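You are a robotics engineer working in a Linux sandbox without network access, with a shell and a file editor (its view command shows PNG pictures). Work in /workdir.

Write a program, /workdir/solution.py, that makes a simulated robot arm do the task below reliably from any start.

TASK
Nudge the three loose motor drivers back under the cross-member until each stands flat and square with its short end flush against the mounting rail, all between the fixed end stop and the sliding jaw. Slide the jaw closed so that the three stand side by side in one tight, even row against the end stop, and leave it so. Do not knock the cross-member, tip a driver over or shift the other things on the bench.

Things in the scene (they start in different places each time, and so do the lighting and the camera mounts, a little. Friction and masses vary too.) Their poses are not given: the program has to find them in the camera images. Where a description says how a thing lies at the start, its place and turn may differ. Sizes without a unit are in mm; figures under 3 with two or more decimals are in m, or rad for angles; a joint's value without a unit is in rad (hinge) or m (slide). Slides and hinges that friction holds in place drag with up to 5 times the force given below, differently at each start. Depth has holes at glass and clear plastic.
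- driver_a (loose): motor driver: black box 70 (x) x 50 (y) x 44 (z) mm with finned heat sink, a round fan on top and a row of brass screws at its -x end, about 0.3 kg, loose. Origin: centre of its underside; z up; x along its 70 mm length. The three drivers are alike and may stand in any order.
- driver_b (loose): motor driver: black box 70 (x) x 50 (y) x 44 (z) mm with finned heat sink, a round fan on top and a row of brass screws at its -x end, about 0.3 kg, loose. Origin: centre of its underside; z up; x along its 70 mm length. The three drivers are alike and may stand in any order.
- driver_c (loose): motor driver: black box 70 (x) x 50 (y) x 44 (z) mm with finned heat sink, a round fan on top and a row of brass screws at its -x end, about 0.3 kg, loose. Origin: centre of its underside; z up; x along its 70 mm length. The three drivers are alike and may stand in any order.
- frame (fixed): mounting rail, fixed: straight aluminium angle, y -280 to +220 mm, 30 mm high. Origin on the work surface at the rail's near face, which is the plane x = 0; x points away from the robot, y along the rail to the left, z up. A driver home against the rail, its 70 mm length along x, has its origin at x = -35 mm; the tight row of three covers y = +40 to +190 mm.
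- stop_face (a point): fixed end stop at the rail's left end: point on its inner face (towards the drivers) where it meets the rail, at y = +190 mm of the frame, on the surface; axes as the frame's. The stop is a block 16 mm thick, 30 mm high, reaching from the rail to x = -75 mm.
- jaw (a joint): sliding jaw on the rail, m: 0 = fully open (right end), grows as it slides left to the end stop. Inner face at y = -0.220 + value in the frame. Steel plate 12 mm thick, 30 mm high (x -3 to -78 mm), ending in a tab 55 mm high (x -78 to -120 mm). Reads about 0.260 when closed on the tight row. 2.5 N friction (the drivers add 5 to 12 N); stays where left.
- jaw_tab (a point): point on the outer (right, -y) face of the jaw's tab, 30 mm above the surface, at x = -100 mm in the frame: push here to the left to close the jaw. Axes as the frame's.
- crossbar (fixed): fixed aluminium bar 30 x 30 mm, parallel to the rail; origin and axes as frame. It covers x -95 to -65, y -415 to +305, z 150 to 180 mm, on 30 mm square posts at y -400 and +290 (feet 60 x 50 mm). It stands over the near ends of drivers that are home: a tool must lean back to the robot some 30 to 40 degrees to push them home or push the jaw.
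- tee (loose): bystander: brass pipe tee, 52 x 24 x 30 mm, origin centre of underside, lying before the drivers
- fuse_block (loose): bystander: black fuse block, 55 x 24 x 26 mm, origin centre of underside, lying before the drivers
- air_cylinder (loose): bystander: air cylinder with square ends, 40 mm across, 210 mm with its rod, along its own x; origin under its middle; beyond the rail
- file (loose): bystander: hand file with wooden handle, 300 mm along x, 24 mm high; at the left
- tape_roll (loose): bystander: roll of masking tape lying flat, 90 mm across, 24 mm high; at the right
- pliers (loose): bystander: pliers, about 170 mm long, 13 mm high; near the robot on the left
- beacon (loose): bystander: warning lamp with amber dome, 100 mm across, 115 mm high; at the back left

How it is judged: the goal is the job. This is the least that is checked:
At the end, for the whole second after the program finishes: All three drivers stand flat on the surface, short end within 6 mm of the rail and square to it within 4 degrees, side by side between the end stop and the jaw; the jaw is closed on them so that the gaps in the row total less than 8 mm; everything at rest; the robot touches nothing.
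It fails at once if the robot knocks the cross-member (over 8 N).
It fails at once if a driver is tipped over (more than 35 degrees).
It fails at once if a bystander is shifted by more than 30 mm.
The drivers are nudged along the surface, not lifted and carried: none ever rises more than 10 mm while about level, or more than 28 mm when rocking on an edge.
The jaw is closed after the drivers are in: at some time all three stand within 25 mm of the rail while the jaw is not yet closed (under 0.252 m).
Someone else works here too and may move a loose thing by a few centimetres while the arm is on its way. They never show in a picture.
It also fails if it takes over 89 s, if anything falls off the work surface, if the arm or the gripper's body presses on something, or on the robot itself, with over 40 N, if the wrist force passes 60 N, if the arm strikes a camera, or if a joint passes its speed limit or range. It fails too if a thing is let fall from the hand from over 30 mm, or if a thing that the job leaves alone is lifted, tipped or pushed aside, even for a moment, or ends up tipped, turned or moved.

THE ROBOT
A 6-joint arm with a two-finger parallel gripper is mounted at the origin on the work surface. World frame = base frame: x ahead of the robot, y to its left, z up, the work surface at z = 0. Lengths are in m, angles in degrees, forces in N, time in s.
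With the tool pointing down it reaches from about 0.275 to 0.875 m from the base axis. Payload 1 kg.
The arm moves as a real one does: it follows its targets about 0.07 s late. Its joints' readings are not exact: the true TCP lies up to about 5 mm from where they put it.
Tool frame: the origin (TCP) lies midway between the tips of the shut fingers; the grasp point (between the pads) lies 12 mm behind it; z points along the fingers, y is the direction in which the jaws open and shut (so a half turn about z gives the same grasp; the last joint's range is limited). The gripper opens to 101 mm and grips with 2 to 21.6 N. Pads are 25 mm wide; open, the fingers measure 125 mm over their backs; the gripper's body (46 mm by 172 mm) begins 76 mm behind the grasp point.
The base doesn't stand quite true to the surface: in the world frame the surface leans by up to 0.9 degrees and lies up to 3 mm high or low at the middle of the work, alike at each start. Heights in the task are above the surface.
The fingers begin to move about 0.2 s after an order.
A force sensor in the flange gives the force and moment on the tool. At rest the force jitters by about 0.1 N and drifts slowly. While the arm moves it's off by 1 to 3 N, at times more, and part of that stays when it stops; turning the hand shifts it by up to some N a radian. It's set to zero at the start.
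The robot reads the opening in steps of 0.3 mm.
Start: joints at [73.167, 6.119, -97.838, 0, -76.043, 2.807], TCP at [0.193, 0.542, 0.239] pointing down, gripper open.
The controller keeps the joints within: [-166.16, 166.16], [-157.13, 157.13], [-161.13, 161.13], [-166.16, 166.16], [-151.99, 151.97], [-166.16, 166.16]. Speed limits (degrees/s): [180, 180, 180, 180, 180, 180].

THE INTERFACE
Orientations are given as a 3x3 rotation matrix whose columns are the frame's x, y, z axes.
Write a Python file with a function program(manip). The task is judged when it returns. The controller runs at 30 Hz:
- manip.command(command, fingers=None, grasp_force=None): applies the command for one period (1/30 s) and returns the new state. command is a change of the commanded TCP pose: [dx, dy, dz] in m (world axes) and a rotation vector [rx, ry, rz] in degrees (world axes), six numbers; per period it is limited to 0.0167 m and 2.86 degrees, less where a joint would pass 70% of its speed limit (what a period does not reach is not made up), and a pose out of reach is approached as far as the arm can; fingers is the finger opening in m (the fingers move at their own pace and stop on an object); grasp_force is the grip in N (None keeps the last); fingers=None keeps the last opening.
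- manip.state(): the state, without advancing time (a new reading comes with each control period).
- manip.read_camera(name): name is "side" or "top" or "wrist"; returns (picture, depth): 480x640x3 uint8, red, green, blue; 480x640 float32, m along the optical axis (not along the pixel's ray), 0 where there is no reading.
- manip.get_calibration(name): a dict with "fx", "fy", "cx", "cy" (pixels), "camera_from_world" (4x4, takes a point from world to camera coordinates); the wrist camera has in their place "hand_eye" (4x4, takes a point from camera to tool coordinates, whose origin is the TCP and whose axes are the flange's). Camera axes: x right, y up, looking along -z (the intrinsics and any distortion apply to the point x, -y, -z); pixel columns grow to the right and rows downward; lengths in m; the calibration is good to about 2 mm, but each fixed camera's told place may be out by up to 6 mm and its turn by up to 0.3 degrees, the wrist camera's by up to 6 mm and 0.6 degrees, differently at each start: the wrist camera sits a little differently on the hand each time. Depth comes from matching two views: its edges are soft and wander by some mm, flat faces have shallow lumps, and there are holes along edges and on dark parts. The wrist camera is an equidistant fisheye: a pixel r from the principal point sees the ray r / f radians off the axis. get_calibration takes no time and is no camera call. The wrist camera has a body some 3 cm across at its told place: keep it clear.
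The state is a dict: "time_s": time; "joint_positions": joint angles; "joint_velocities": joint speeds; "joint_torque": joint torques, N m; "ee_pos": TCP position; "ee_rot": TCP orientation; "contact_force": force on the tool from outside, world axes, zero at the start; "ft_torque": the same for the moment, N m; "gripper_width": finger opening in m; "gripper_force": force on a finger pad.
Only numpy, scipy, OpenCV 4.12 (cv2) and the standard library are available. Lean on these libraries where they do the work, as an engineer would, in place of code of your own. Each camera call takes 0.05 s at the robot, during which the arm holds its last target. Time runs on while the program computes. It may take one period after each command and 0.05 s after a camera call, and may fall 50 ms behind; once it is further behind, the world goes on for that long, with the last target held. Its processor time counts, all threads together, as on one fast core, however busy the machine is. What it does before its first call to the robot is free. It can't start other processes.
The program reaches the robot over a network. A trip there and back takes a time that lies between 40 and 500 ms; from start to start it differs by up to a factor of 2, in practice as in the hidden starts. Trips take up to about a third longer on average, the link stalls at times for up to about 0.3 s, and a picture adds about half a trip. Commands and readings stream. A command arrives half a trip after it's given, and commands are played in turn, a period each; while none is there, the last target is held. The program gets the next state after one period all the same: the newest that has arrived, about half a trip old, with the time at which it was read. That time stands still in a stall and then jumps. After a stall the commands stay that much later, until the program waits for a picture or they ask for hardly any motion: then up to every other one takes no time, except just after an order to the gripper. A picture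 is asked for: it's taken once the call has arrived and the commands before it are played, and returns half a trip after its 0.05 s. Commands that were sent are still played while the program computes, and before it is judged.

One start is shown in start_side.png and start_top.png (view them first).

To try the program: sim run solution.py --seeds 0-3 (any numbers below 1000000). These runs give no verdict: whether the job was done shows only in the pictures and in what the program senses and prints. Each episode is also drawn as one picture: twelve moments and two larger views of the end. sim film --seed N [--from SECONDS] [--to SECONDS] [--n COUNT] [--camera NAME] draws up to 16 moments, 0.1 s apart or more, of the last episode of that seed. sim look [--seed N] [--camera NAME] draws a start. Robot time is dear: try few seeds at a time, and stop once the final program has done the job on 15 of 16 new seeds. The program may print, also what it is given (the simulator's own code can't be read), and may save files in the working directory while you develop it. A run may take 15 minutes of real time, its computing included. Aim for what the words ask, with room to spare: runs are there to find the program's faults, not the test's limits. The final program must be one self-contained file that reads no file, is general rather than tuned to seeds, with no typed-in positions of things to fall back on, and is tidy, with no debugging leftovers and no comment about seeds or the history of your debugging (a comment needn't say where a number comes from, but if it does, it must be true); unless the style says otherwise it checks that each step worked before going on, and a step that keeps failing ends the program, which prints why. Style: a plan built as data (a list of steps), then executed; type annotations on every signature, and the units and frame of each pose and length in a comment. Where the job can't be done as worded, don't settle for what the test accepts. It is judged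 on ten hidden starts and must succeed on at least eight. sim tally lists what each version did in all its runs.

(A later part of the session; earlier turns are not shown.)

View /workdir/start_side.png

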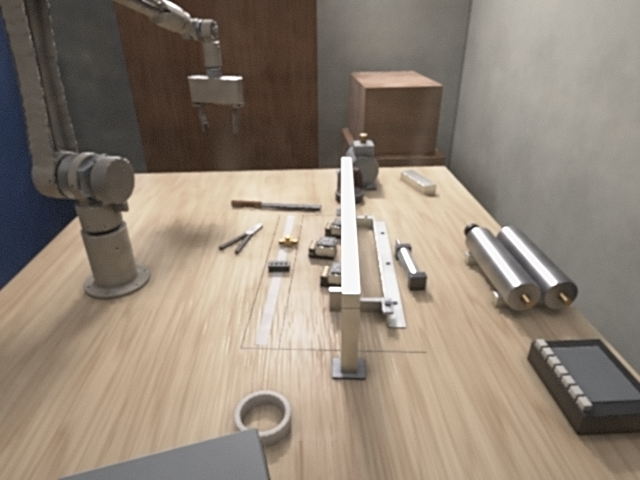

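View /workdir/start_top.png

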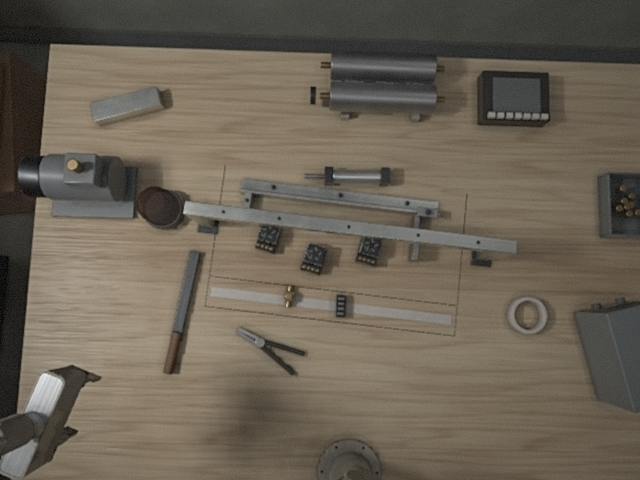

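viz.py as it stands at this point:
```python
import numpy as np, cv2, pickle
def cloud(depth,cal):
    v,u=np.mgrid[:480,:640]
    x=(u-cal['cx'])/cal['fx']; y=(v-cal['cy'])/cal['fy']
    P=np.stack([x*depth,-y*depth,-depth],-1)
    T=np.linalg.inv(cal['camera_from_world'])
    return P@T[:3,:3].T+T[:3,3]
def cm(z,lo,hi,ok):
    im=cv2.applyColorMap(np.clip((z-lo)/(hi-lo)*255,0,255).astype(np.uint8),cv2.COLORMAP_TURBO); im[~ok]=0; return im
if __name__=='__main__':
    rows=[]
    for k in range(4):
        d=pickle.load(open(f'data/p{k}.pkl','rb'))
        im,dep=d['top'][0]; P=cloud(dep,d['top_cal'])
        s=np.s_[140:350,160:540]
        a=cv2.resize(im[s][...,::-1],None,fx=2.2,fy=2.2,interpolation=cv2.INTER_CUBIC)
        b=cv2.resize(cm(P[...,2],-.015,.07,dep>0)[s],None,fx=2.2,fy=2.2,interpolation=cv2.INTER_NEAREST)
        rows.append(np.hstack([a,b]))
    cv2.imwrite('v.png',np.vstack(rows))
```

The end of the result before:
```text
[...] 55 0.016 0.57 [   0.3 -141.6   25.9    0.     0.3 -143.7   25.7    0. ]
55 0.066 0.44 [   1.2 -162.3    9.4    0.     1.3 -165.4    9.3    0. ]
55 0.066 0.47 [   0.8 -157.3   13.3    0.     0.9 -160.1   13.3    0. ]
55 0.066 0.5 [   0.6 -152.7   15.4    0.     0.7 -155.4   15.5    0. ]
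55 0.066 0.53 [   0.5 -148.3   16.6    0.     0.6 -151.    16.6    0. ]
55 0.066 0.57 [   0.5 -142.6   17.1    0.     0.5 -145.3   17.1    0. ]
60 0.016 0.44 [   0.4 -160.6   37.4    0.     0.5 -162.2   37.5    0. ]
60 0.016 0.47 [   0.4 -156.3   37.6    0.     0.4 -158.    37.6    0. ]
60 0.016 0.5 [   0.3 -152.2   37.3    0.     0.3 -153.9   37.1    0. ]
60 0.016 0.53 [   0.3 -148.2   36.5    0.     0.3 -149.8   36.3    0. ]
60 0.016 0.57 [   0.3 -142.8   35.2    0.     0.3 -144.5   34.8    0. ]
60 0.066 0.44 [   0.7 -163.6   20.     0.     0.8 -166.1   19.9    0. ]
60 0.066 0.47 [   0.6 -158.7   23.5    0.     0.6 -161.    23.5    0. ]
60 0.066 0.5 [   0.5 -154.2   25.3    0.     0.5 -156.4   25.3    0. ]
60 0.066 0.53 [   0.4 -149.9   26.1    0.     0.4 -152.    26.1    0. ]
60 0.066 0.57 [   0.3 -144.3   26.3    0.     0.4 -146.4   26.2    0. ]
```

```bash
cd /workdir; cat > probe3.py <<'E'
import numpy as np, cv2, pickle, os, time
from scipy.spatial.transform import Rotation as Ro
from scipy import ndimage
LINKS=np.array([[0,.0126,.2654],[0,0,.4095],[0,0,.5468],[0,-.0408,0],[0,0,.3022],[0,0,0]])
AX=np.array([[0,0,1],[0,1,0],[0,-1,0],[0,0,1],[0,-1,0],[0,0,1.]])
def fk(q):
    R=np.eye(3);p=np.zeros(3);o=[];a=[]
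    for ax,x,l in zip(AX,np.radians(q),LINKS):
        o.append(p);a.append(R@ax);R=R@cv2.Rodrigues(ax*x)[0];p=p+R@l
    a=np.array(a);J=np.vstack([np.cross(a,p-np.array(o)).T,a.T])
    return p,R@np.diag([-1,-1,1]),J
def ik(p,R,q):
    q=np.array(q,float)
    for _ in range(50):
        a,b,J=fk(q);e=np.r_[p-a,cv2.Rodrigues(R@b.T)[0].ravel()]
        if abs(e).max()<1e-5:break
        d=np.degrees(np.linalg.solve(J,e));q+=d/max(1,abs(d).max()/10)
    return q
def tool(t):
    t=np.radians(t);return np.array([[np.cos(t),0,np.sin(t)],[0,-1,0],[np.sin(t),0,-np.cos(t)]])
def program(manip):
    log=[];pics=[]
    top=manip.read_camera('top');cal=manip.get_calibration('top');dep=top[1]
    pics.append((manip.read_camera('wrist'),manip.state()))
    v,u=np.mgrid[:480,:640];x=(u-cal['cx'])/cal['fx']; y=(v-cal['cy'])/cal['fy']
    T=np.linalg.inv(cal['camera_from_world']);P=(np.stack([x*dep,-y*dep,-dep],-1)@T[:3,:3].T+T[:3,3])
    R=P[dep>0];R=R[(R[:,0]>.25)&(R[:,0]<.85)&(abs(R[:,1])<.5)];m=abs(R[:,2])<.02
    for t in (.01,.006,.005,.005):
        A=np.c_[R[:,:2],np.ones(len(R))]; c=np.linalg.lstsq(A[m],R[m,2],rcond=None)[0]; h=R[:,2]-A@c; m=abs(h)<t
    B=R[(abs(h-.18)<.012)&(R[:,0]>.4)]
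    vx,vy,x0,y0=cv2.fitLine(B[:,:2].astype(np.float32),cv2.DIST_HUBER,0,.001,.001).ravel()
    ey=np.array([vx,vy])*np.sign(vy); ex=np.array([ey[1],-ey[0]])
    o=ex*(np.median(B[:,:2]@ex)+.08)+ey*(np.percentile(B[:,:2]@ey,[.1,99.9]).mean()+.055)
    F=np.array([[*ex,c[:2]@ex],[*ey,c[:2]@ey],[-c[0],-c[1],1]]).T;U,_,V=np.linalg.svd(F);F=U@V;o=np.r_[o,c@[*o,1]]
    L=(P-o)@F;lab,n=ndimage.label((dep>0)&(L[...,2]>.02)&(L[...,2]<.06)&(L[...,0]<-.085)&(L[...,0]>-.2)&(abs(L[...,1])<.19))
    D=[L[lab==i] for i in range(1,n+1) if (lab==i).sum()>150];D=sorted([(d[:,1].mean(),d[:,0].min()) for d in D],reverse=True);print(D)
    cur=list(fk([73.167,6.119,-97.838,0,-76.043,2.807])[:2])
    def send(p,R,f=None):
        s=manip.command(np.r_[p-cur[0],np.degrees(cv2.Rodrigues(R@cur[1].T)[0].ravel())],fingers=f);cur[:]=p,R;log.append((p,R,s));return s
    def prof(n): t=np.arange(1,n+1)/n;return t*t*(3-2*t)
    def hold(n):
        for _ in range(n): send(*cur)
    def look():
        hold(8);im=manip.read_camera('wrist');s=manip.state();pics.append((im,s))
        print(round(s['time_s'],2),((s['ee_pos']-cur[0])*1000).round(1),s['joint_positions'].round(1),s['contact_force'].round(1));return s
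    def move(p,v=.1):
        p=o+F@p;a=cur[0];R=cur[1]
        for k in prof(int(np.linalg.norm(p-a)/v*30)+8): send(a+(p-a)*k,R)
    q0=np.array([73.167,6.119,-97.838,0,-76.043,2.807]);q1=np.array([50,-28,-143,0,-25,0]);q2=np.array([40,-24,-152,0,15,0])
    q3=ik(o+F@[-.15,.13,.075],F@tool(55),[25,-10,-150,45,25,-30]);print(q3)
    for a,b,n in((q0,q1,50),(q1,q2,35),(q2,q3,45)):
        for k in prof(n): send(*fk(a+(b-a)*k)[:2],.026)
    s=look()
    if s['joint_positions'][4]>5 and np.linalg.norm(s['ee_pos']-cur[0])<.005:
        for y,x in D:
            move([-.14,y,.075]);look()
        move([-.14,-.25,.075]);look()
        y,x=D[1];move([-.14,y,.075]);move([x-.025,y,.075]);look();move([x-.025,y,.022]);look()
        move([-.095,y,.022],.04);s=look();f0=s['contact_force']
        for i in range(300):
            s=send(cur[0]+F[:,0]*.004/30,cur[1])
            if (f0-s['contact_force'])@F[:,0]>14: break
        hold(30);look();move([-.11,y,.03]);look();move([-.14,y,.075]);look()
    pickle.dump(dict(log=log,pics=pics,top=top,tcal=cal,wcal=manip.get_calibration('wrist'),F=F,o=o),open(f'data/e{int(o[0]*1e4)}.pkl','wb'))
E
python3 - <<'E'
import sys;sys.path.insert(0,'/workdir')
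from probe3 import *
np.set_printoptions(suppress=True,precision=3)
q0=np.array([73.167,6.119,-97.838,0,-76.043,2.807]);q1=np.array([50,-28,-143,0,-25,0]);q2=np.array([40,-24,-152,0,15,0])
q3=ik(np.array([.5,.1,.075]),tool(55),[25,-10,-150,45,25,-30])
for a,b in((q0,q1),(q1,q2),(q2,q3)):
    for k in np.linspace(0,1,6): q=a+(b-a)*k;p,R,_=fk(q);print(q.round(),p,np.degrees(np.arccos(-R[2,2])).round())
E
```

```text
[ 73.   6. -98.   0. -76.   3.] [0.193 0.542 0.238] 0.0
[  69.   -1. -107.    0.  -66.    2.] [0.232 0.513 0.223] 8.0
[  64.   -8. -116.    0.  -56.    2.] [0.267 0.48  0.209] 16.0
[  59.  -14. -125.    0.  -45.    1.] [0.297 0.444 0.194] 24.0
[  55.  -21. -134.    0.  -35.    1.] [0.322 0.405 0.179] 32.0
[  50.  -28. -143.    0.  -25.    0.] [0.341 0.363 0.164] 40.0
[  50.  -28. -143.    0.  -25.    0.] [0.341 0.363 0.164] 40.0
[  48.  -27. -145.    0.  -17.    0.] [0.364 0.362 0.164] 45.0
[  46.  -26. -147.    0.   -9.    0.] [0.385 0.358 0.166] 51.0
[  44.  -26. -148.    0.   -1.    0.] [0.404 0.351 0.17 ] 56.0
[  42.  -25. -150.    0.    7.    0.] [0.42  0.34  0.177] 62.0
[  40.  -24. -152.    0.   15.    0.] [0.434 0.327 0.185] 67.0
[  40.  -24. -152.    0.   15.    0.] [0.434 0.327 0.185] 67.0
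[  37.  -22. -151.   13.   16.  -10.] [0.462 0.285 0.169] 66.0
[  33.  -19. -150.   26.   17.  -20.] [0.484 0.239 0.149] 65.0
[  30.  -17. -149.   39.   18.  -30.] [0.498 0.192 0.127] 62.0
[  26.  -14. -148.   52.   19.  -41.] [0.503 0.145 0.102] 59.0
[  23.  -12. -148.   65.   20.  -51.] [0.5   0.1   0.075] 55.0
```

```bash
cd /workdir; sed -i 's/\[40,-24,-152,0,15,0\]/[42,-24,-156,0,12,0]/' probe3.py; sim run probe3.py --seeds 1; ls data pics
```

```text
seed 1: ran (32.82 s, 0.08 s of it while the program computed)
  peaks (forces smoothed over 0.04 s; joint_speed as a share of its limit): {'wrist_N': 23.8, 'joint_speed': 0.44}
  printed:
    [(np.float64(0.1162363906247847), np.float64(-0.15009140073540003)), (np.float64(0.020600260770377504), np.float64(-0.16464710670428098)), (np.float64(-0.11393077785423421), np.float64(-0.1759393156797755))]
    [  19.40188375  -12.41087713 -148.98656823   43.6447465    14.9117183
      -34.18220507]
    5.21 [ 0.1 -0.1 -0.1] [  19.4  -12.4 -149.    43.7   14.9  -34.2] [-8.1 -0.5 -4.3]
    6.1 [-0.   0.3  0.1] [  17.   -10.9 -148.4   34.7   14.6  -26.8] [-8.7 -0.5 -4.3]
    7.77 [ 0.2 -0.1  0.2] [  -2.1   -9.4 -151.7  -23.8   18.4   18.8] [-8.1 -0.5 -4.4]
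    9.82 [-0.2  0.4 -0.3] [-2.900e+01 -1.000e-01 -1.457e+02 -6.510e+01  3.200e+01  3.990e+01] [-8.4 -0.6 -4.5]
    11.89 [-0.1  0.2 -0.1] [ -45.6   12.  -132.9  -83.2   40.9   45.5] [-7.9 -0.7 -4.7]
    16.05 [-0.5  0.1 -0.3] [  -4.6  -19.4 -159.5  -33.5   17.2   26.8] [-8.3 -0.6 -4.5]
    17.3 [ 1.2 -0.1  1. ] [  -3.2   -4.3 -156.8  -17.6   28.3   11. ] [-8.4 -0.5 -4.6]
    20.36 [-0.3  0.  -0.3] [  -0.3    8.  -143.7  -13.1   27.     8.7] [-9.8 -0.8 -5.1]
    29.05 [-4.1  0.1 -0.7] [   0.2   10.8 -140.3  -12.4   26.5    8.5] [-27.7  -0.7   8.8]
    30.21 [-0.   0.   0.2] [  -0.7    4.6 -146.1  -14.3   26.1    9.7] [-8.1 -0.3 -5. ]
    31.48 [-0.5 -0.  -0.4] [  -2.1   -9.4 -151.7  -23.8   18.4   18.8] [-8.2 -0.6 -4.4]
seed 1 drawn, picture: /workdir/pics/film_6_1.png
1 run
data:
e6665.pkl
kin.pkl
p0.pkl
p1.pkl
p2.pkl
p3.pkl

pics:
film_5_0.png
film_6_1.png
```

View /workdir/pics/film_6_1.png

```bash
cd /workdir; cat > a3.py <<'E'
from viz import *
d=pickle.load(open('data/e6665.pkl','rb'));cal=d['wcal'];F=d['F'];o=d['o']
v,u=np.mgrid[:480,:640];x=(u-cal['cx'])/cal['fx'];y=(v-cal['cy'])/cal['fy'];r=np.hypot(x,y);k=np.tan(r)/r
ray=np.stack([x*k,-y*k,-np.ones_like(x)],-1);T=cal['hand_eye']
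out=[]
for i in (2,3,5,7,9,11):
    (im,dep),s=d['pics'][i];P=((ray*dep[...,None])@T[:3,:3].T+T[:3,3])@s['ee_rot'].T+s['ee_pos'];P=(P-o)@F
    out.append(np.hstack([im[...,::-1],cm(P[...,2],-.01,.06,dep>0)]))
cv2.imwrite('w.png',cv2.resize(np.hstack([np.vstack(out[:3]),np.vstack(out[3:])]),None,fx=.78,fy=.78,interpolation=cv2.INTER_AREA))
for p,R,s in d['log'][::6]:
    if 17<s['time_s']<30.5: print(round(s['time_s'],2),((p-o)@F*1000).round(1),((s['ee_pos']-o)@F*1000).round(1),(s['contact_force']@F).round(1))
E
python3 a3.py
```

View /workdir/w.png

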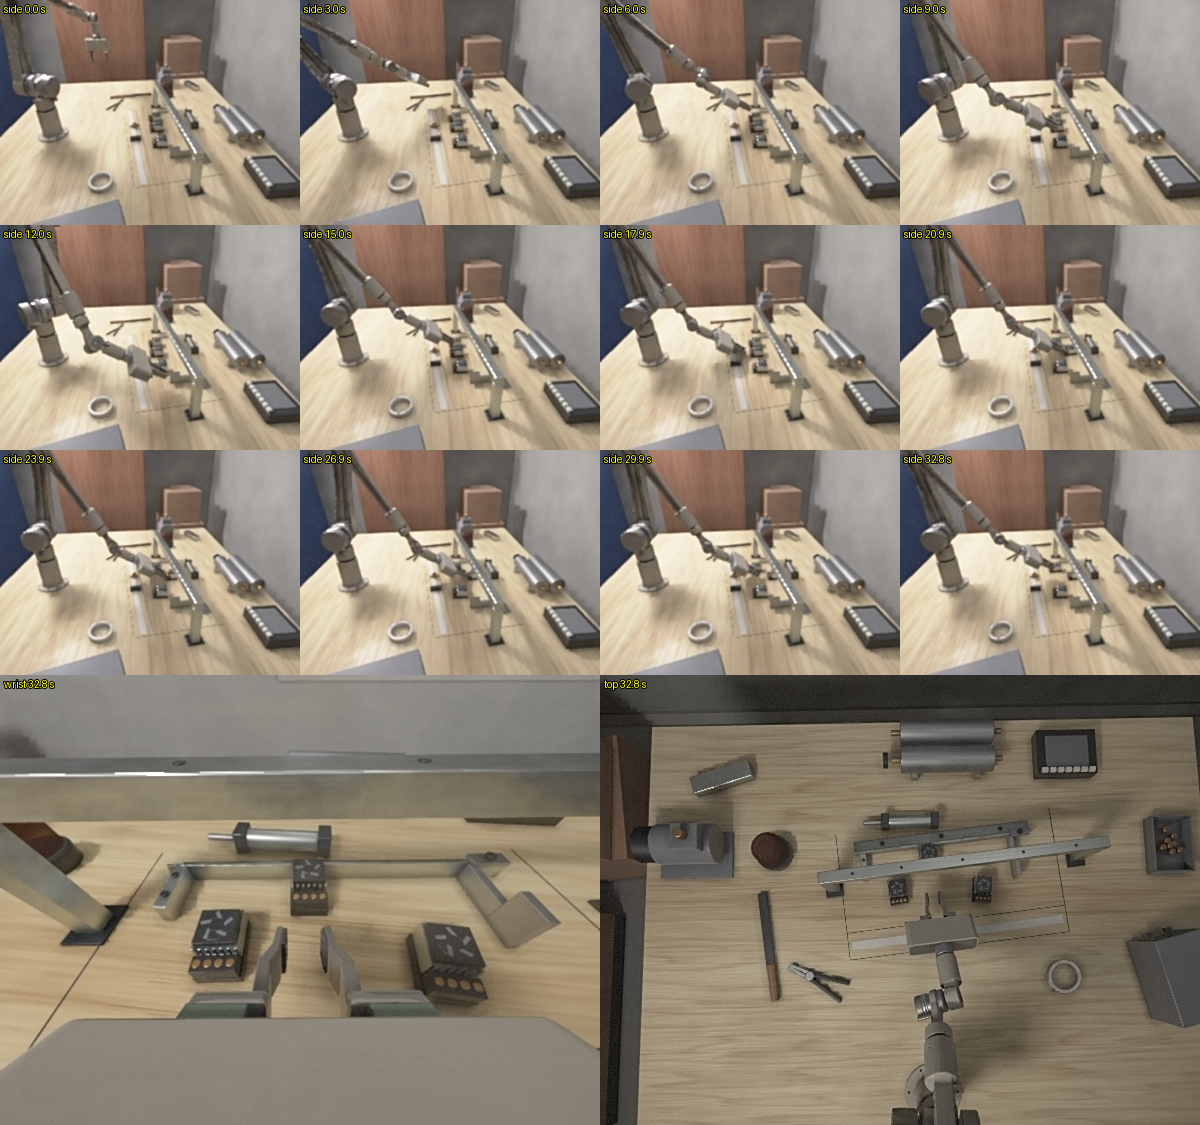

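```text
17.01 [-189.6   20.6   22. ] [-189.8   20.1   21.1] [-8.5 -0.  -4.6]
17.43 [-188.9   20.6   22. ] [-188.9   20.5   22.6] [-8.3 -0.  -4.9]
17.62 [-185.4   20.6   22. ] [-188.9   20.7   21.9] [-8.5  0.4 -4.6]
17.82 [-179.3   20.6   22. ] [-186.4   20.7   21.7] [-8.5  0.2 -4.9]
18.02 [-171.3   20.6   22. ] [-179.8   20.6   21.8] [-8.4  0.2 -4.8]
18.21 [-161.8   20.6   22. ] [-172.4   20.6   21.9] [-8.5  0.1 -4.8]
18.43 [-151.4   20.6   22. ] [-162.6   20.5   21.7] [-9.9  0.1 -3.6]
18.62 [-140.5   20.6   22. ] [-152.1   20.7   21.7] [-9.9 -0.3 -4.1]
18.82 [-129.7   20.6   22. ] [-141.1   20.7   21.7] [-9.4 -0.  -3.6]
19.02 [-119.5   20.6   22. ] [-130.8   20.7   21.7] [-9.7  0.  -4.2]
19.22 [-110.5   20.6   22. ] [-120.5   20.6   21.6] [-9.4 -0.2 -4. ]
19.43 [-103.1   20.6   22. ] [-110.7   20.6   21.6] [-9.6  0.1 -4.2]
19.62 [-97.8  20.6  22. ] [-103.6   20.6   21.7] [-9.8 -0.  -4.4]
19.82 [-95.2  20.6  22. ] [-98.2  20.6  21.7] [-9.2 -0.2 -4.6]
20.03 [-95.   20.6  22. ] [-95.5  20.6  21.7] [-9.5 -0.  -4.7]
20.43 [-94.7  20.6  22. ] [-95.3  20.6  21.7] [-9.5  0.1 -5.1]
20.62 [-93.9  20.6  22. ] [-94.9  20.6  21.8] [-9.6 -0.3 -5.2]
20.82 [-93.1  20.6  22. ] [-94.   20.6  21.8] [-9.4 -0.1 -5. ]
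21.02 [-92.3  20.6  22. ] [-93.2  20.6  21.9] [-9.2 -0.2 -5.3]
21.23 [-91.5  20.6  22. ] [-92.3  20.6  21.9] [-9.2 -0.3 -5.7]
21.43 [-90.7  20.6  22. ] [-91.5  20.6  21.9] [-9.  -0.  -5.2]
21.62 [-89.9  20.6  22. ] [-90.7  20.6  22. ] [-9.3 -0.1 -5.5]
21.82 [-89.1  20.6  22. ] [-89.9  20.6  22. ] [-8.8  0.2 -5. ]
22.02 [-88.3  20.6  22. ] [-89.1  20.6  22. ] [-9.5  0.1 -5.3]
22.23 [-87.5  20.6  22. ] [-88.2  20.6  22. ] [-9.  -0.  -5.4]
22.43 [-86.7  20.6  22. ] [-87.5  20.6  22. ] [-9.2  0.1 -5.6]
22.62 [-85.9  20.6  22. ] [-86.7  20.6  22. ] [-9.6  0.  -5.1]
22.82 [-85.1  20.6  22. ] [-85.9  20.6  22. ] [-9.1 -0.  -5. ]
23.02 [-84.3  20.6  22. ] [-85.1  20.6  22. ] [-9.4  0.3 -5. ]
23.23 [-83.5  20.6  22. ] [-84.3  20.6  22. ] [-8.8  0.2 -5.2]
23.43 [-82.7  20.6  22. ] [-83.5  20.6  22. ] [-9.2  0.3 -5.1]
23.62 [-81.9  20.6  22. ] [-82.7  20.6  22. ] [-9.1  0.  -5. ]
23.81 [-81.1  20.6  22. ] [-81.9  20.6  22. ] [-9.  -0.  -5.2]
24.02 [-80.3  20.6  22. ] [-81.1  20.6  22. ] [-9.   0.4 -5.6]
24.23 [-79.5  20.6  22. ] [-80.2  20.6  22. ] [-9.3  0.2 -5.3]
24.43 [-78.7  20.6  22. ] [-79.5  20.6  22. ] [-9.1  0.1 -5.6]
24.63 [-77.9  20.6  22. ] [-78.6  20.6  22. ] [-9.1  0.3 -5.3]
24.83 [-77.1  20.6  22. ] [-77.8  20.6  22. ] [-9.3  0.3 -5.4]
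25.02 [-76.3  20.6  22. ] [-77.1  20.6  22. ] [-9.  -0.1 -5.4]
25.22 [-75.5  20.6  22. ] [-76.3  20.6  22. ] [-9.   0.4 -5.3]
25.43 [-74.7  20.6  22. ] [-75.5  20.6  22. ] [-9.3  0.5 -5.1]
25.62 [-73.9  20.6  22. ] [-74.7  20.6  22. ] [-9.   0.  -5.5]
25.82 [-73.1  20.6  22. ] [-73.9  20.6  22. ] [-9.   0.1 -5.2]
26.02 [-72.3  20.6  22. ] [-73.1  20.6  22. ] [-9.   0.2 -5.5]
26.23 [-71.5  20.6  22. ] [-72.3  20.6  22. ] [-9.1  0.2 -5.4]
26.42 [-70.7  20.6  22. ] [-71.6  20.6  22. ] [-9.4 -0.1 -5.5]
26.62 [-69.9  20.6  22. ] [-71.1  20.7  21.8] [-11.2   0.4  -4. ]
26.8 [-69.1  20.6  22. ] [-70.9  20.8  21.7] [-14.3   0.5  -1.6]
27.02 [-68.3  20.6  22. ] [-70.7  20.8  21.6] [-16.4   1.   -0.1]
27.2 [-67.5  20.6  22. ] [-70.6  20.9  21.6] [-18.6   1.2   1.7]
27.43 [-66.7  20.6  22. ] [-70.4  21.   21.5] [-22.    1.7   4.1]
27.62 [-66.1  20.6  22. ] [-70.2  21.1  21.4] [-24.6   2.    6.4]
27.82 [-66.1  20.6  22. ] [-70.1  21.1  21.3] [-27.7   2.7   9.1]
28.03 [-66.1  20.6  22. ] [-70.1  21.2  21.3] [-27.6   2.5   9. ]
28.22 [-66.1  20.6  22. ] [-70.1  21.2  21.3] [-27.8   2.9   8.9]
28.42 [-66.1  20.6  22. ] [-70.1  21.2  21.3] [-27.6   2.6   8.9]
28.62 [-66.1  20.6  22. ] [-70.1  21.2  21.3] [-27.6   2.4   8.7]
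28.82 [-66.1  20.6  22. ] [-70.1  21.2  21.3] [-27.6   2.5   8.9]
29.21 [-72.4  20.6  23.1] [-70.1  21.2  21.3] [-27.5   2.5   9. ]
29.42 [-89.6  20.6  26.3] [-72.3  21.   26.1] [-7.6  0.1 -4.9]
29.62 [-105.8   20.6   29.2] [-92.6  20.9  27.6] [-8.4 -0.2 -4.9]
29.81 [-110.    20.6   30. ] [-105.9   20.8   30.4] [-8.3  0.2 -4.8]
30.02 [-110.    20.6   30. ] [-109.7   20.6   30.6] [-8.   0.1 -4.8]
30.42 [-114.7   20.6   37. ] [-110.4   20.6   29.9] [-7.5  0.6 -5.1]
```

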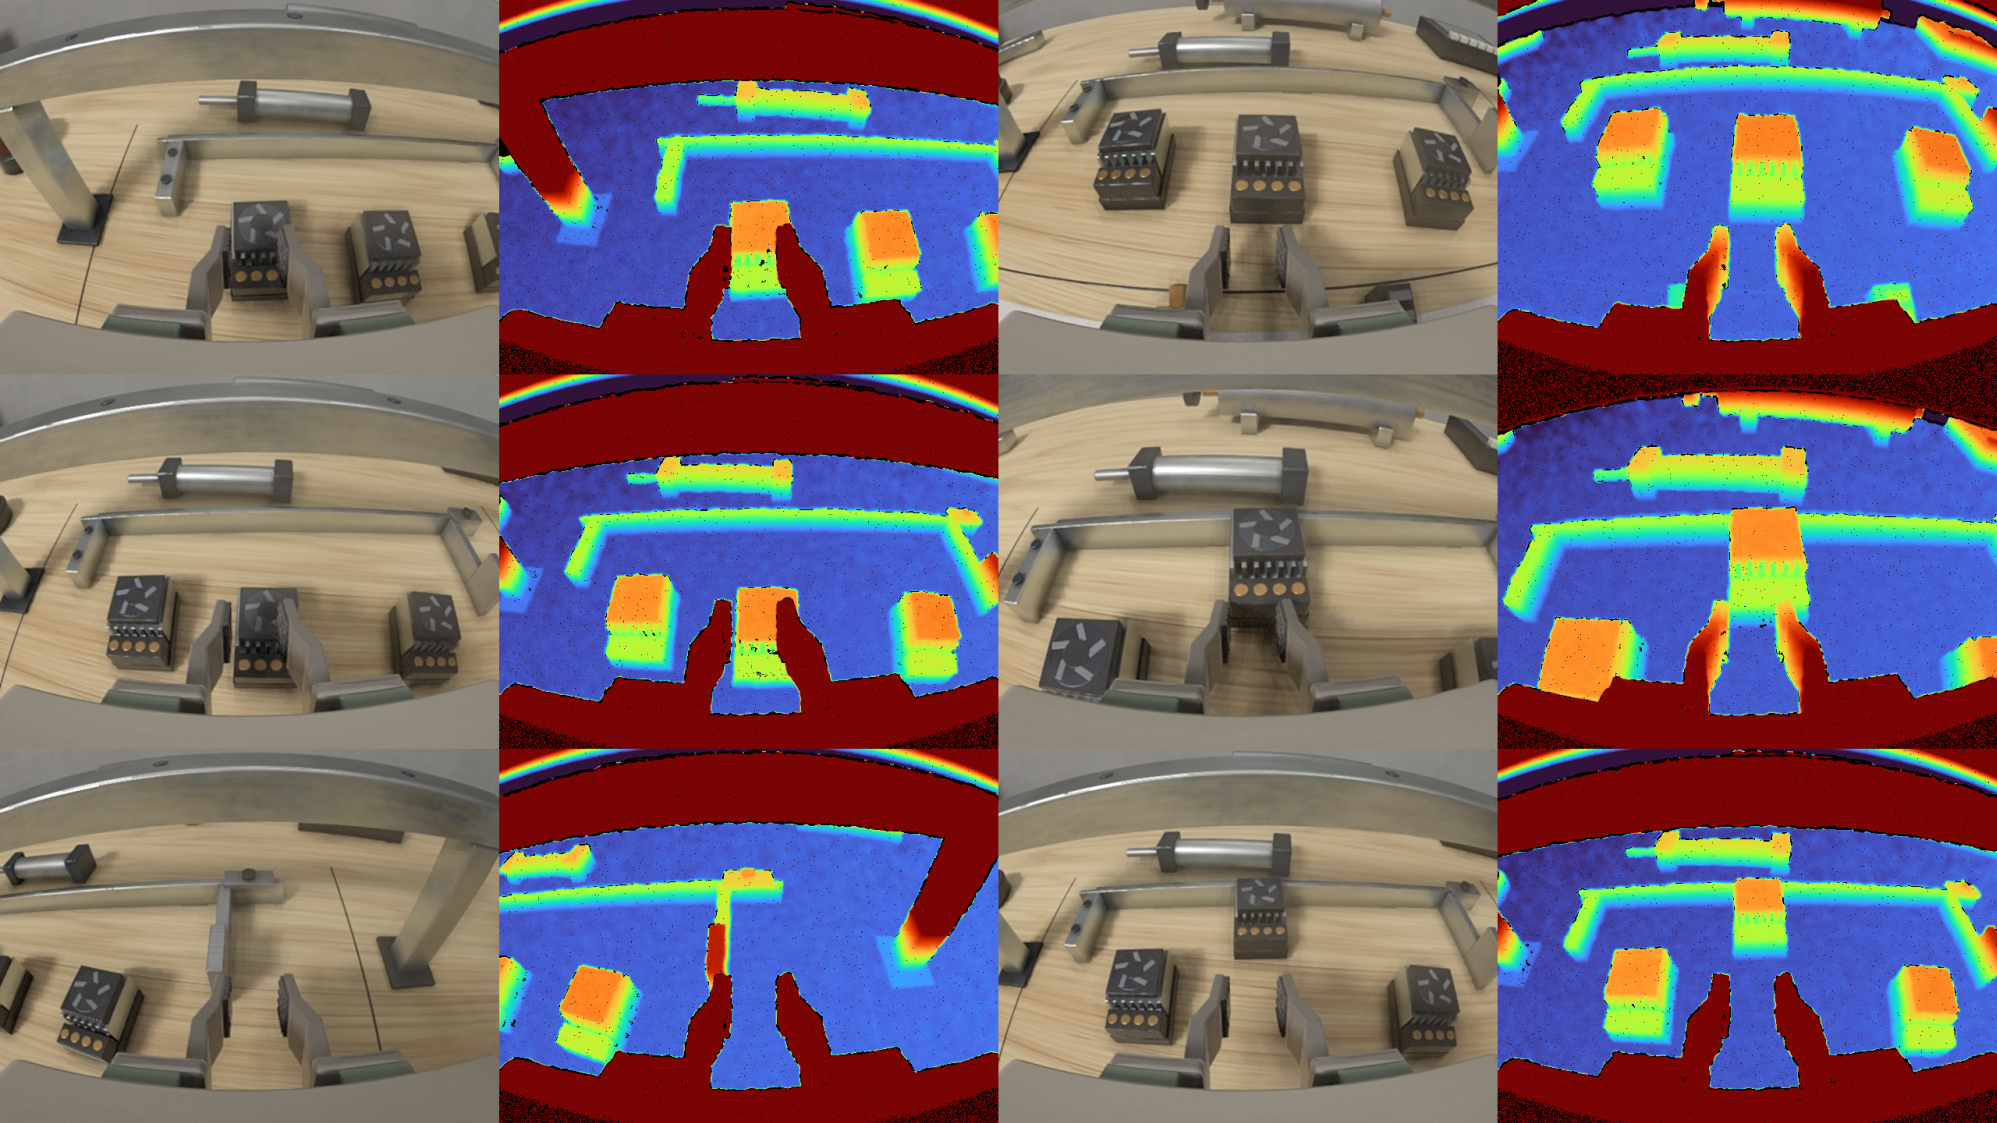

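```bash
cd /workdir; cat > a4.py <<'E'
from viz import *
d=pickle.load(open('data/e6665.pkl','rb'));cal=d['wcal'];F=d['F'];o=d['o']
v,u=np.mgrid[:480,:640];x=(u-cal['cx'])/cal['fx'];y=(v-cal['cy'])/cal['fy'];r=np.hypot(x,y);k=np.tan(r)/r
ray=np.stack([x*k,-y*k,-np.ones_like(x)],-1);T=cal['hand_eye']
def plot(a,b,c,x0,y0,sc,W,H):
    img=np.full((H,W,3),255,np.uint8)
    for g in range(-400,400,10):
        col=(0,0,255) if g==0 else (200,200,200) if g%50 else (120,120,120)
        cv2.line(img,(int((g-x0)*sc),0),(int((g-x0)*sc),H),col);cv2.line(img,(0,int((y0-g)*sc)),(W,int((y0-g)*sc)),col)
    col=cv2.applyColorMap(np.clip(c/60*255,0,255).astype(np.uint8)[:,None],cv2.COLORMAP_TURBO)[:,0]
    U=((a-x0)*sc).astype(int);V=((y0-b)*sc).astype(int);m=(U>=0)&(U<W-1)&(V>=0)&(V<H-1)
    for du in(0,1):
      for dv in (0,1): img[V[m]+dv,U[m]+du]=col[m]
    return img
def get(i):
    (im,dep),s=d['pics'][i];Q=((ray*dep[...,None])@T[:3,:3].T+T[:3,3])[dep>0];P=Q@s['ee_rot'].T+s['ee_pos'];return (P-o)@F*1000,Q*1000
out=[]
for i in (7,9,10):
    P,Q=get(i);m=abs(P[:,1]-22)<22;out.append(plot(P[m,0],P[m,2],P[m,1]+10,-230,70,6,1600,480 if i!=10 else 480))
cv2.imwrite('w.png',np.vstack(out))
out=[]
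for i in (7,11):
    P,Q=get(i);m=(P[:,2]>6)&(P[:,2]<60);out.append(plot(-P[m,1],P[m,0],P[m,2],-230,20,3.6,1750,750))
cv2.imwrite('v.png',np.vstack(out))
E
python3 a4.py
```

View /workdir/w.png

View /workdir/v.png

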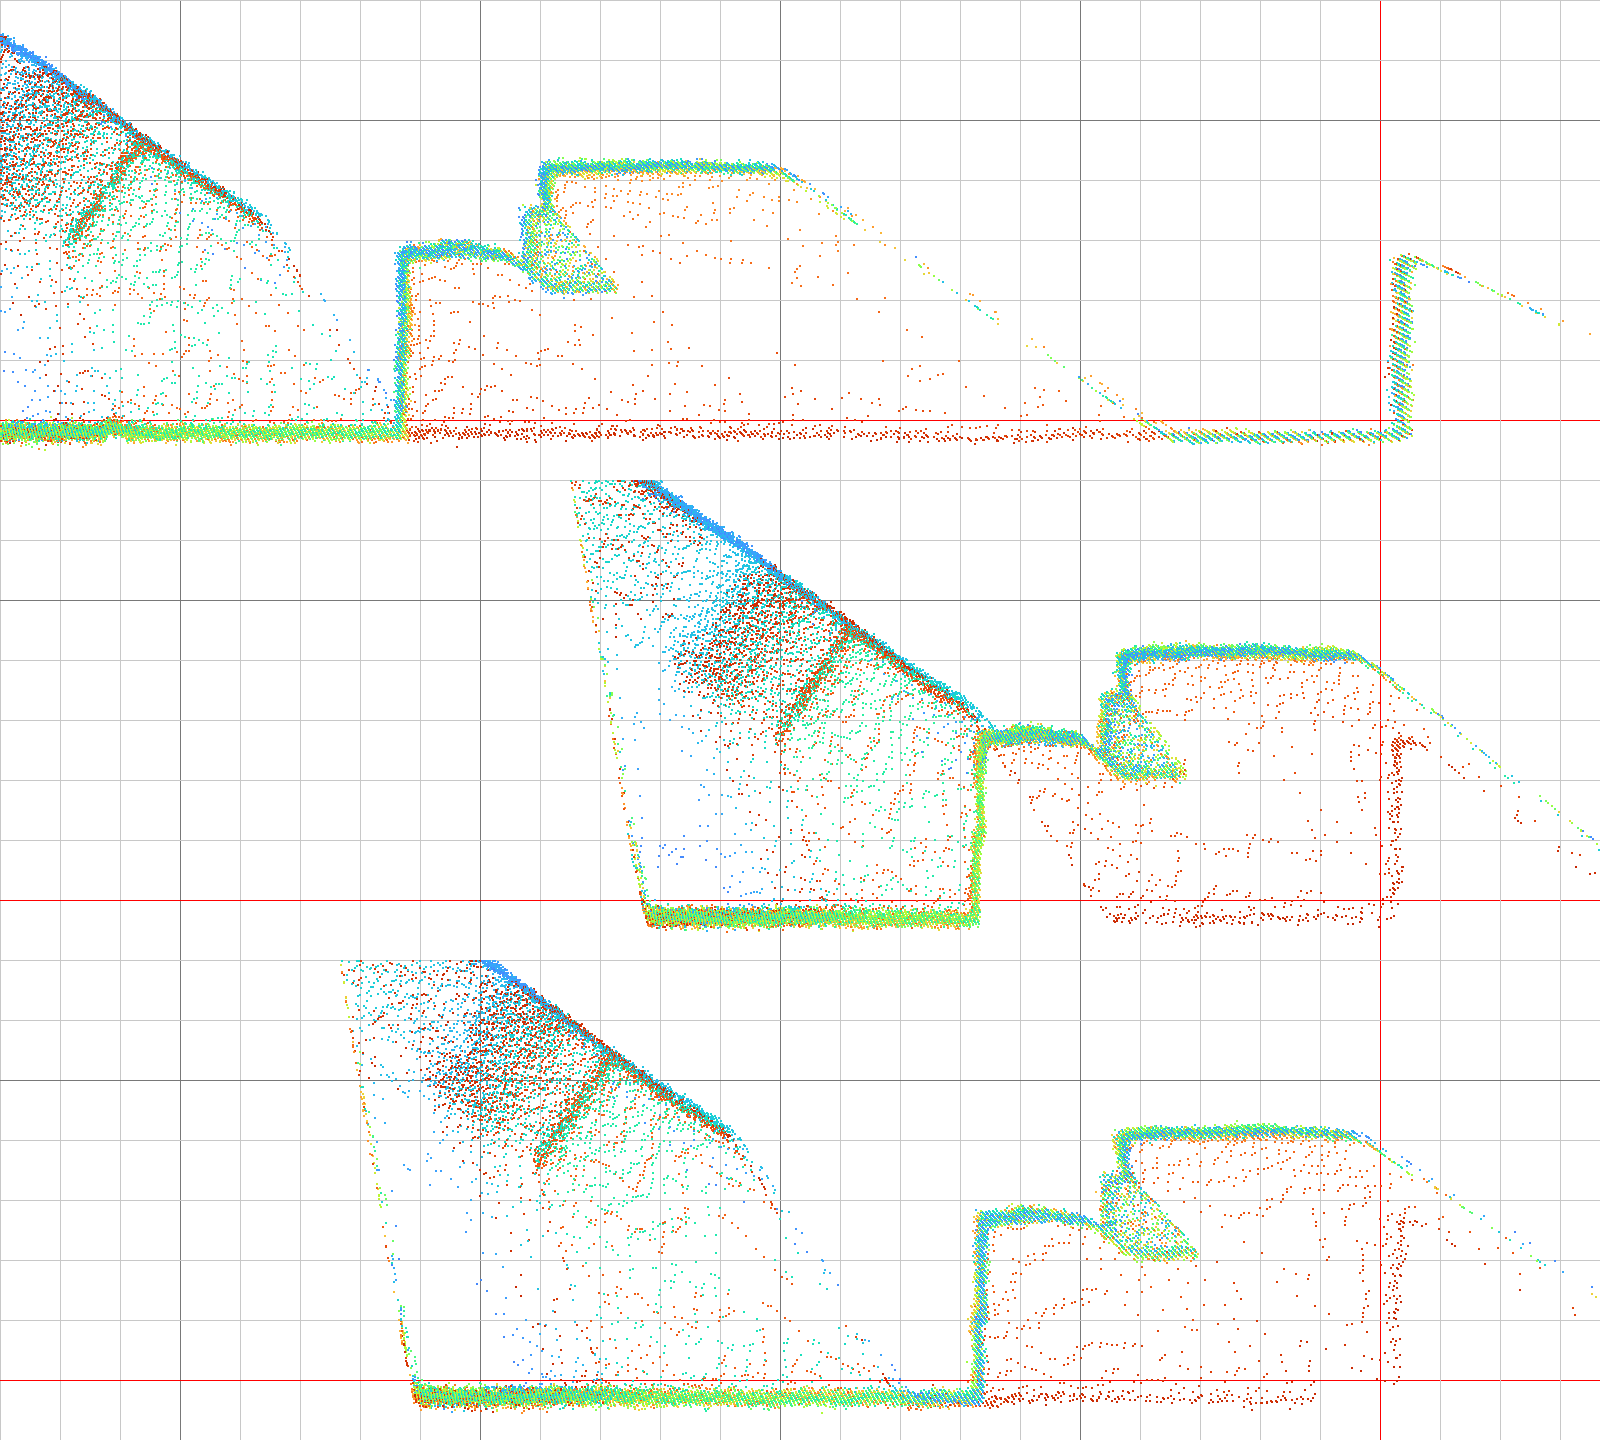

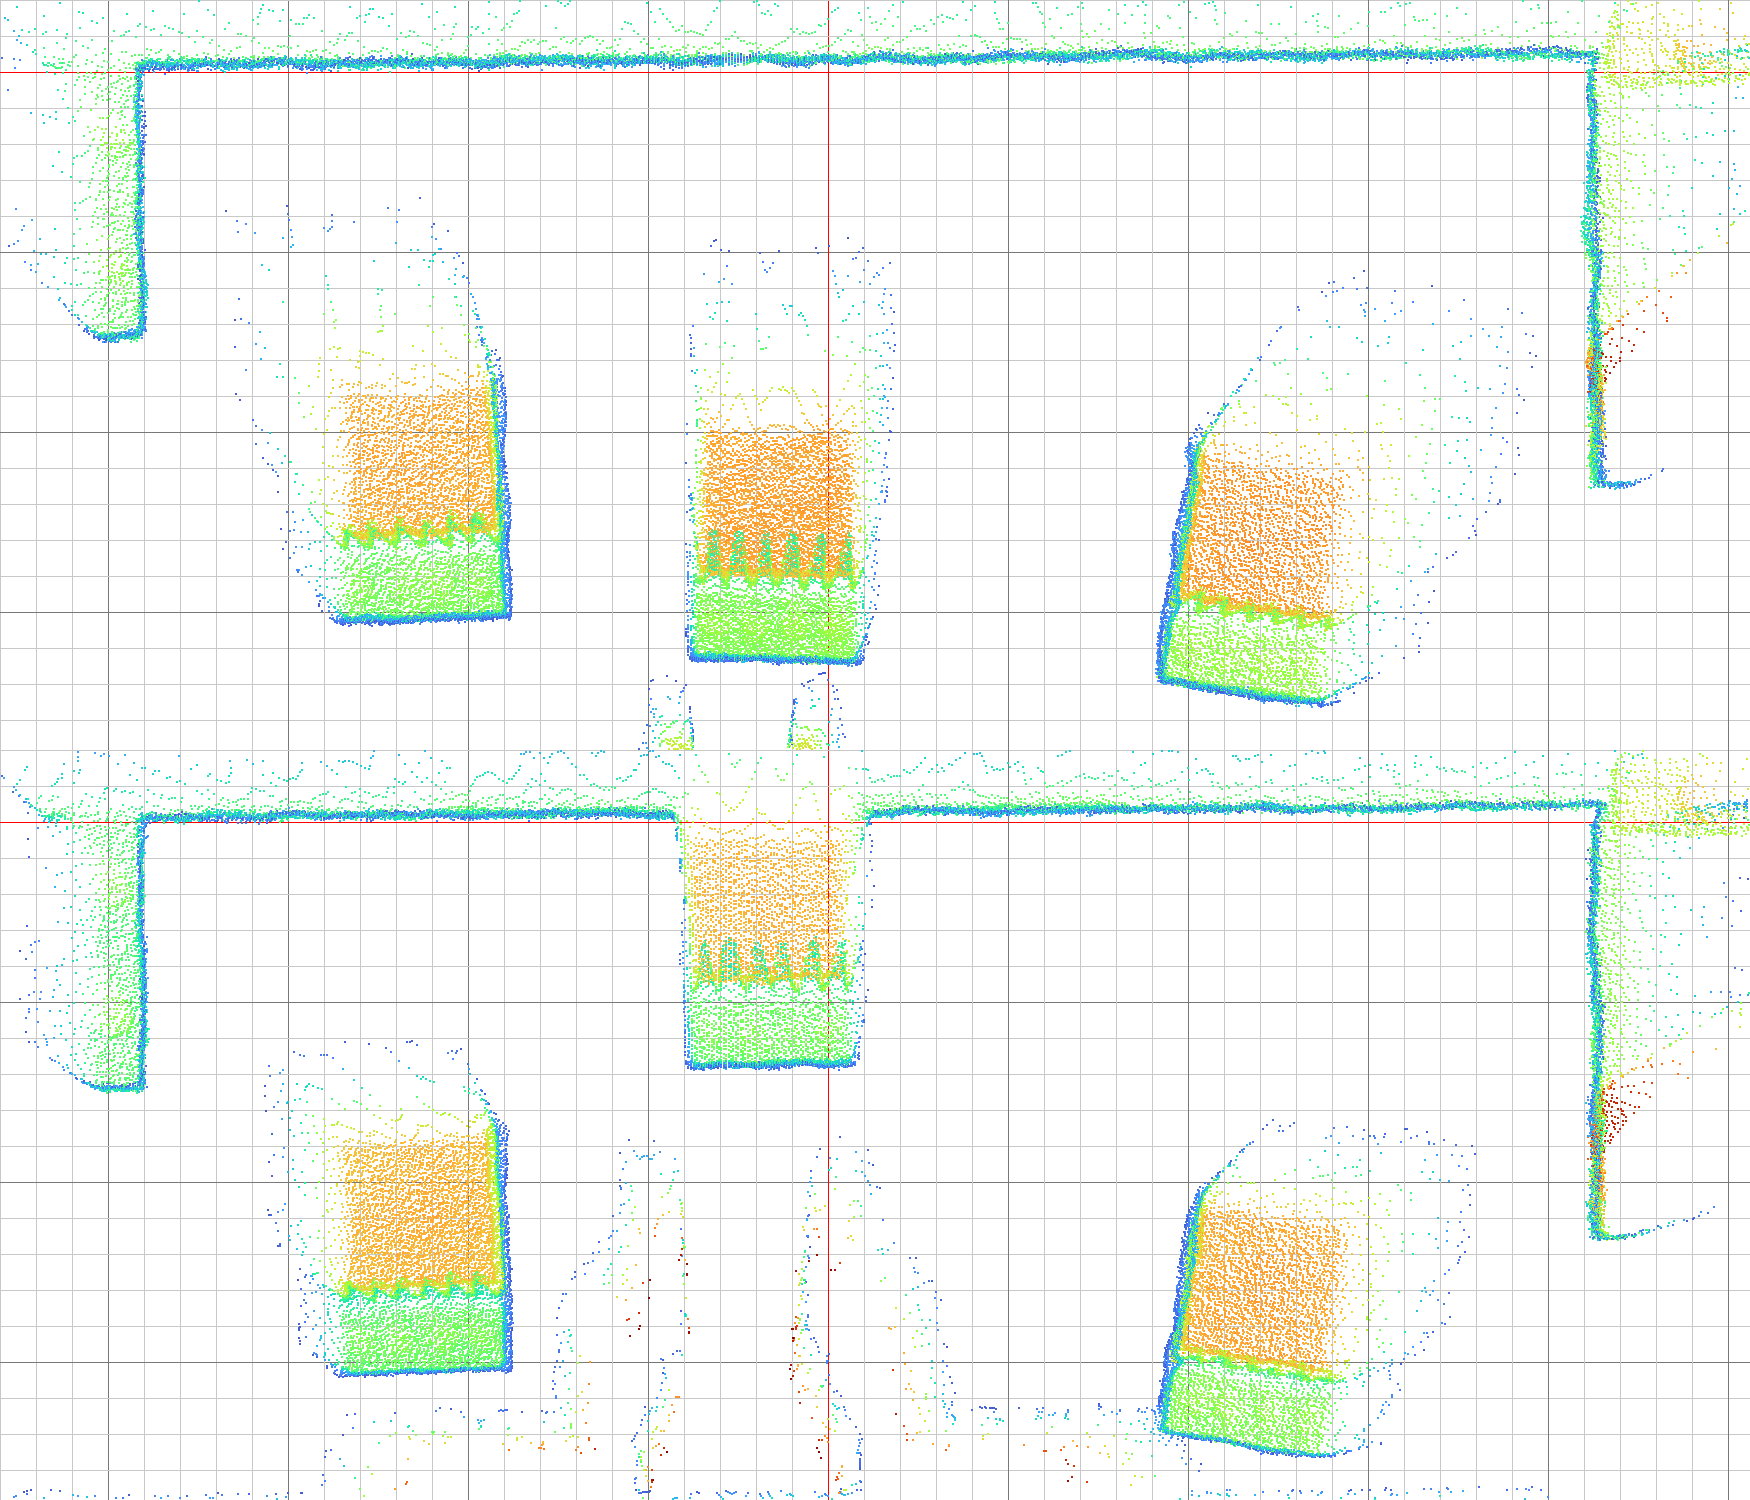

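```bash
cd /workdir; cat > a5.py <<'E'
from viz import *
from scipy.ndimage import gaussian_filter1d as g
np.set_printoptions(suppress=True,precision=1,linewidth=200)
def mode(a):
    h,e=np.histogram(a,np.arange(a.min(),a.max()+.2,.1));h=g(h*1.,5);return round(e[h.argmax()]+.05,1),int(h.max())
for k in range(4):
    d=pickle.load(open(f'data/p{k}.pkl','rb'));cal=d['wrist_cal'];dep=d['wrist'][0][1]
    v,u=np.mgrid[:480,:640];x=(u-cal['cx'])/cal['fx'];y=(v-cal['cy'])/cal['fy'];r=np.hypot(x,y);kk=np.tan(r)/r
    ray=np.stack([x*kk,-y*kk,-np.ones_like(x)],-1);T=cal['hand_eye']
    Q=((ray*dep[...,None])@T[:3,:3].T+T[:3,3])[dep>0]*1000
    Q=Q[(Q[:,2]<5)&(Q[:,2]>-100)&(abs(Q[:,0])<25)]
    for s in (1,-1):
        A=Q[Q[:,1]*s>0];pad=A[(A[:,2]>-24)&(A[:,2]<-6)];yy=mode(pad[:,1]);xx=mode(A[(A[:,2]>-45)&(A[:,2]<-6),0]);x2=mode(A[(A[:,2]>-70)&(A[:,2]<-45),0])
        inner=A[A[:,0]<xx[0]-3]
        print(k,s,yy,xx,x2,mode(inner[(inner[:,2]>-40)&(inner[:,2]<-20),2]),mode(inner[(inner[:,2]<-78),2]),np.percentile(pad[:,0],[1,5]))
E
python3 a5.py
```

```text
0 1 (np.float64(46.5), 41) (np.float64(9.5), 39) (np.float64(10.0), 44) (np.float64(-28.3), 14) (np.float64(-78.9), 3) [-18.8 -11.1]
0 -1 (np.float64(-54.2), 41) (np.float64(9.2), 42) (np.float64(9.5), 47) (np.float64(-28.4), 13) (np.float64(-79.5), 2) [-20.2 -12.6]
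1 1 (np.float64(51.0), 41) (np.float64(12.3), 38) (np.float64(12.5), 41) (np.float64(-29.8), 14) (np.float64(-79.1), 4) [-15.   -8.1]
1 -1 (np.float64(-49.9), 38) (np.float64(12.1), 45) (np.float64(12.3), 52) (np.float64(-30.3), 17) (np.float64(-79.3), 3) [-19.9  -9.6]
2 1 (np.float64(51.6), 41) (np.float64(7.0), 37) (np.float64(7.3), 43) (np.float64(-26.8), 12) (np.float64(-79.3), 2) [-20.7 -13.7]
2 -1 (np.float64(-49.3), 32) (np.float64(7.4), 44) (np.float64(7.5), 49) (np.float64(-26.3), 16) (np.float64(-80.4), 2) [-19.4 -13.5]
3 1 (np.float64(52.3), 42) (np.float64(9.2), 30) (np.float64(9.2), 44) (np.float64(-29.6), 13) (np.float64(-78.8), 4) [-17.4 -11.3]
3 -1 (np.float64(-48.2), 31) (np.float64(8.9), 44) (np.float64(9.1), 46) (np.float64(-30.4), 13) (np.float64(-80.1), 3) [-20.4 -13.1]
```

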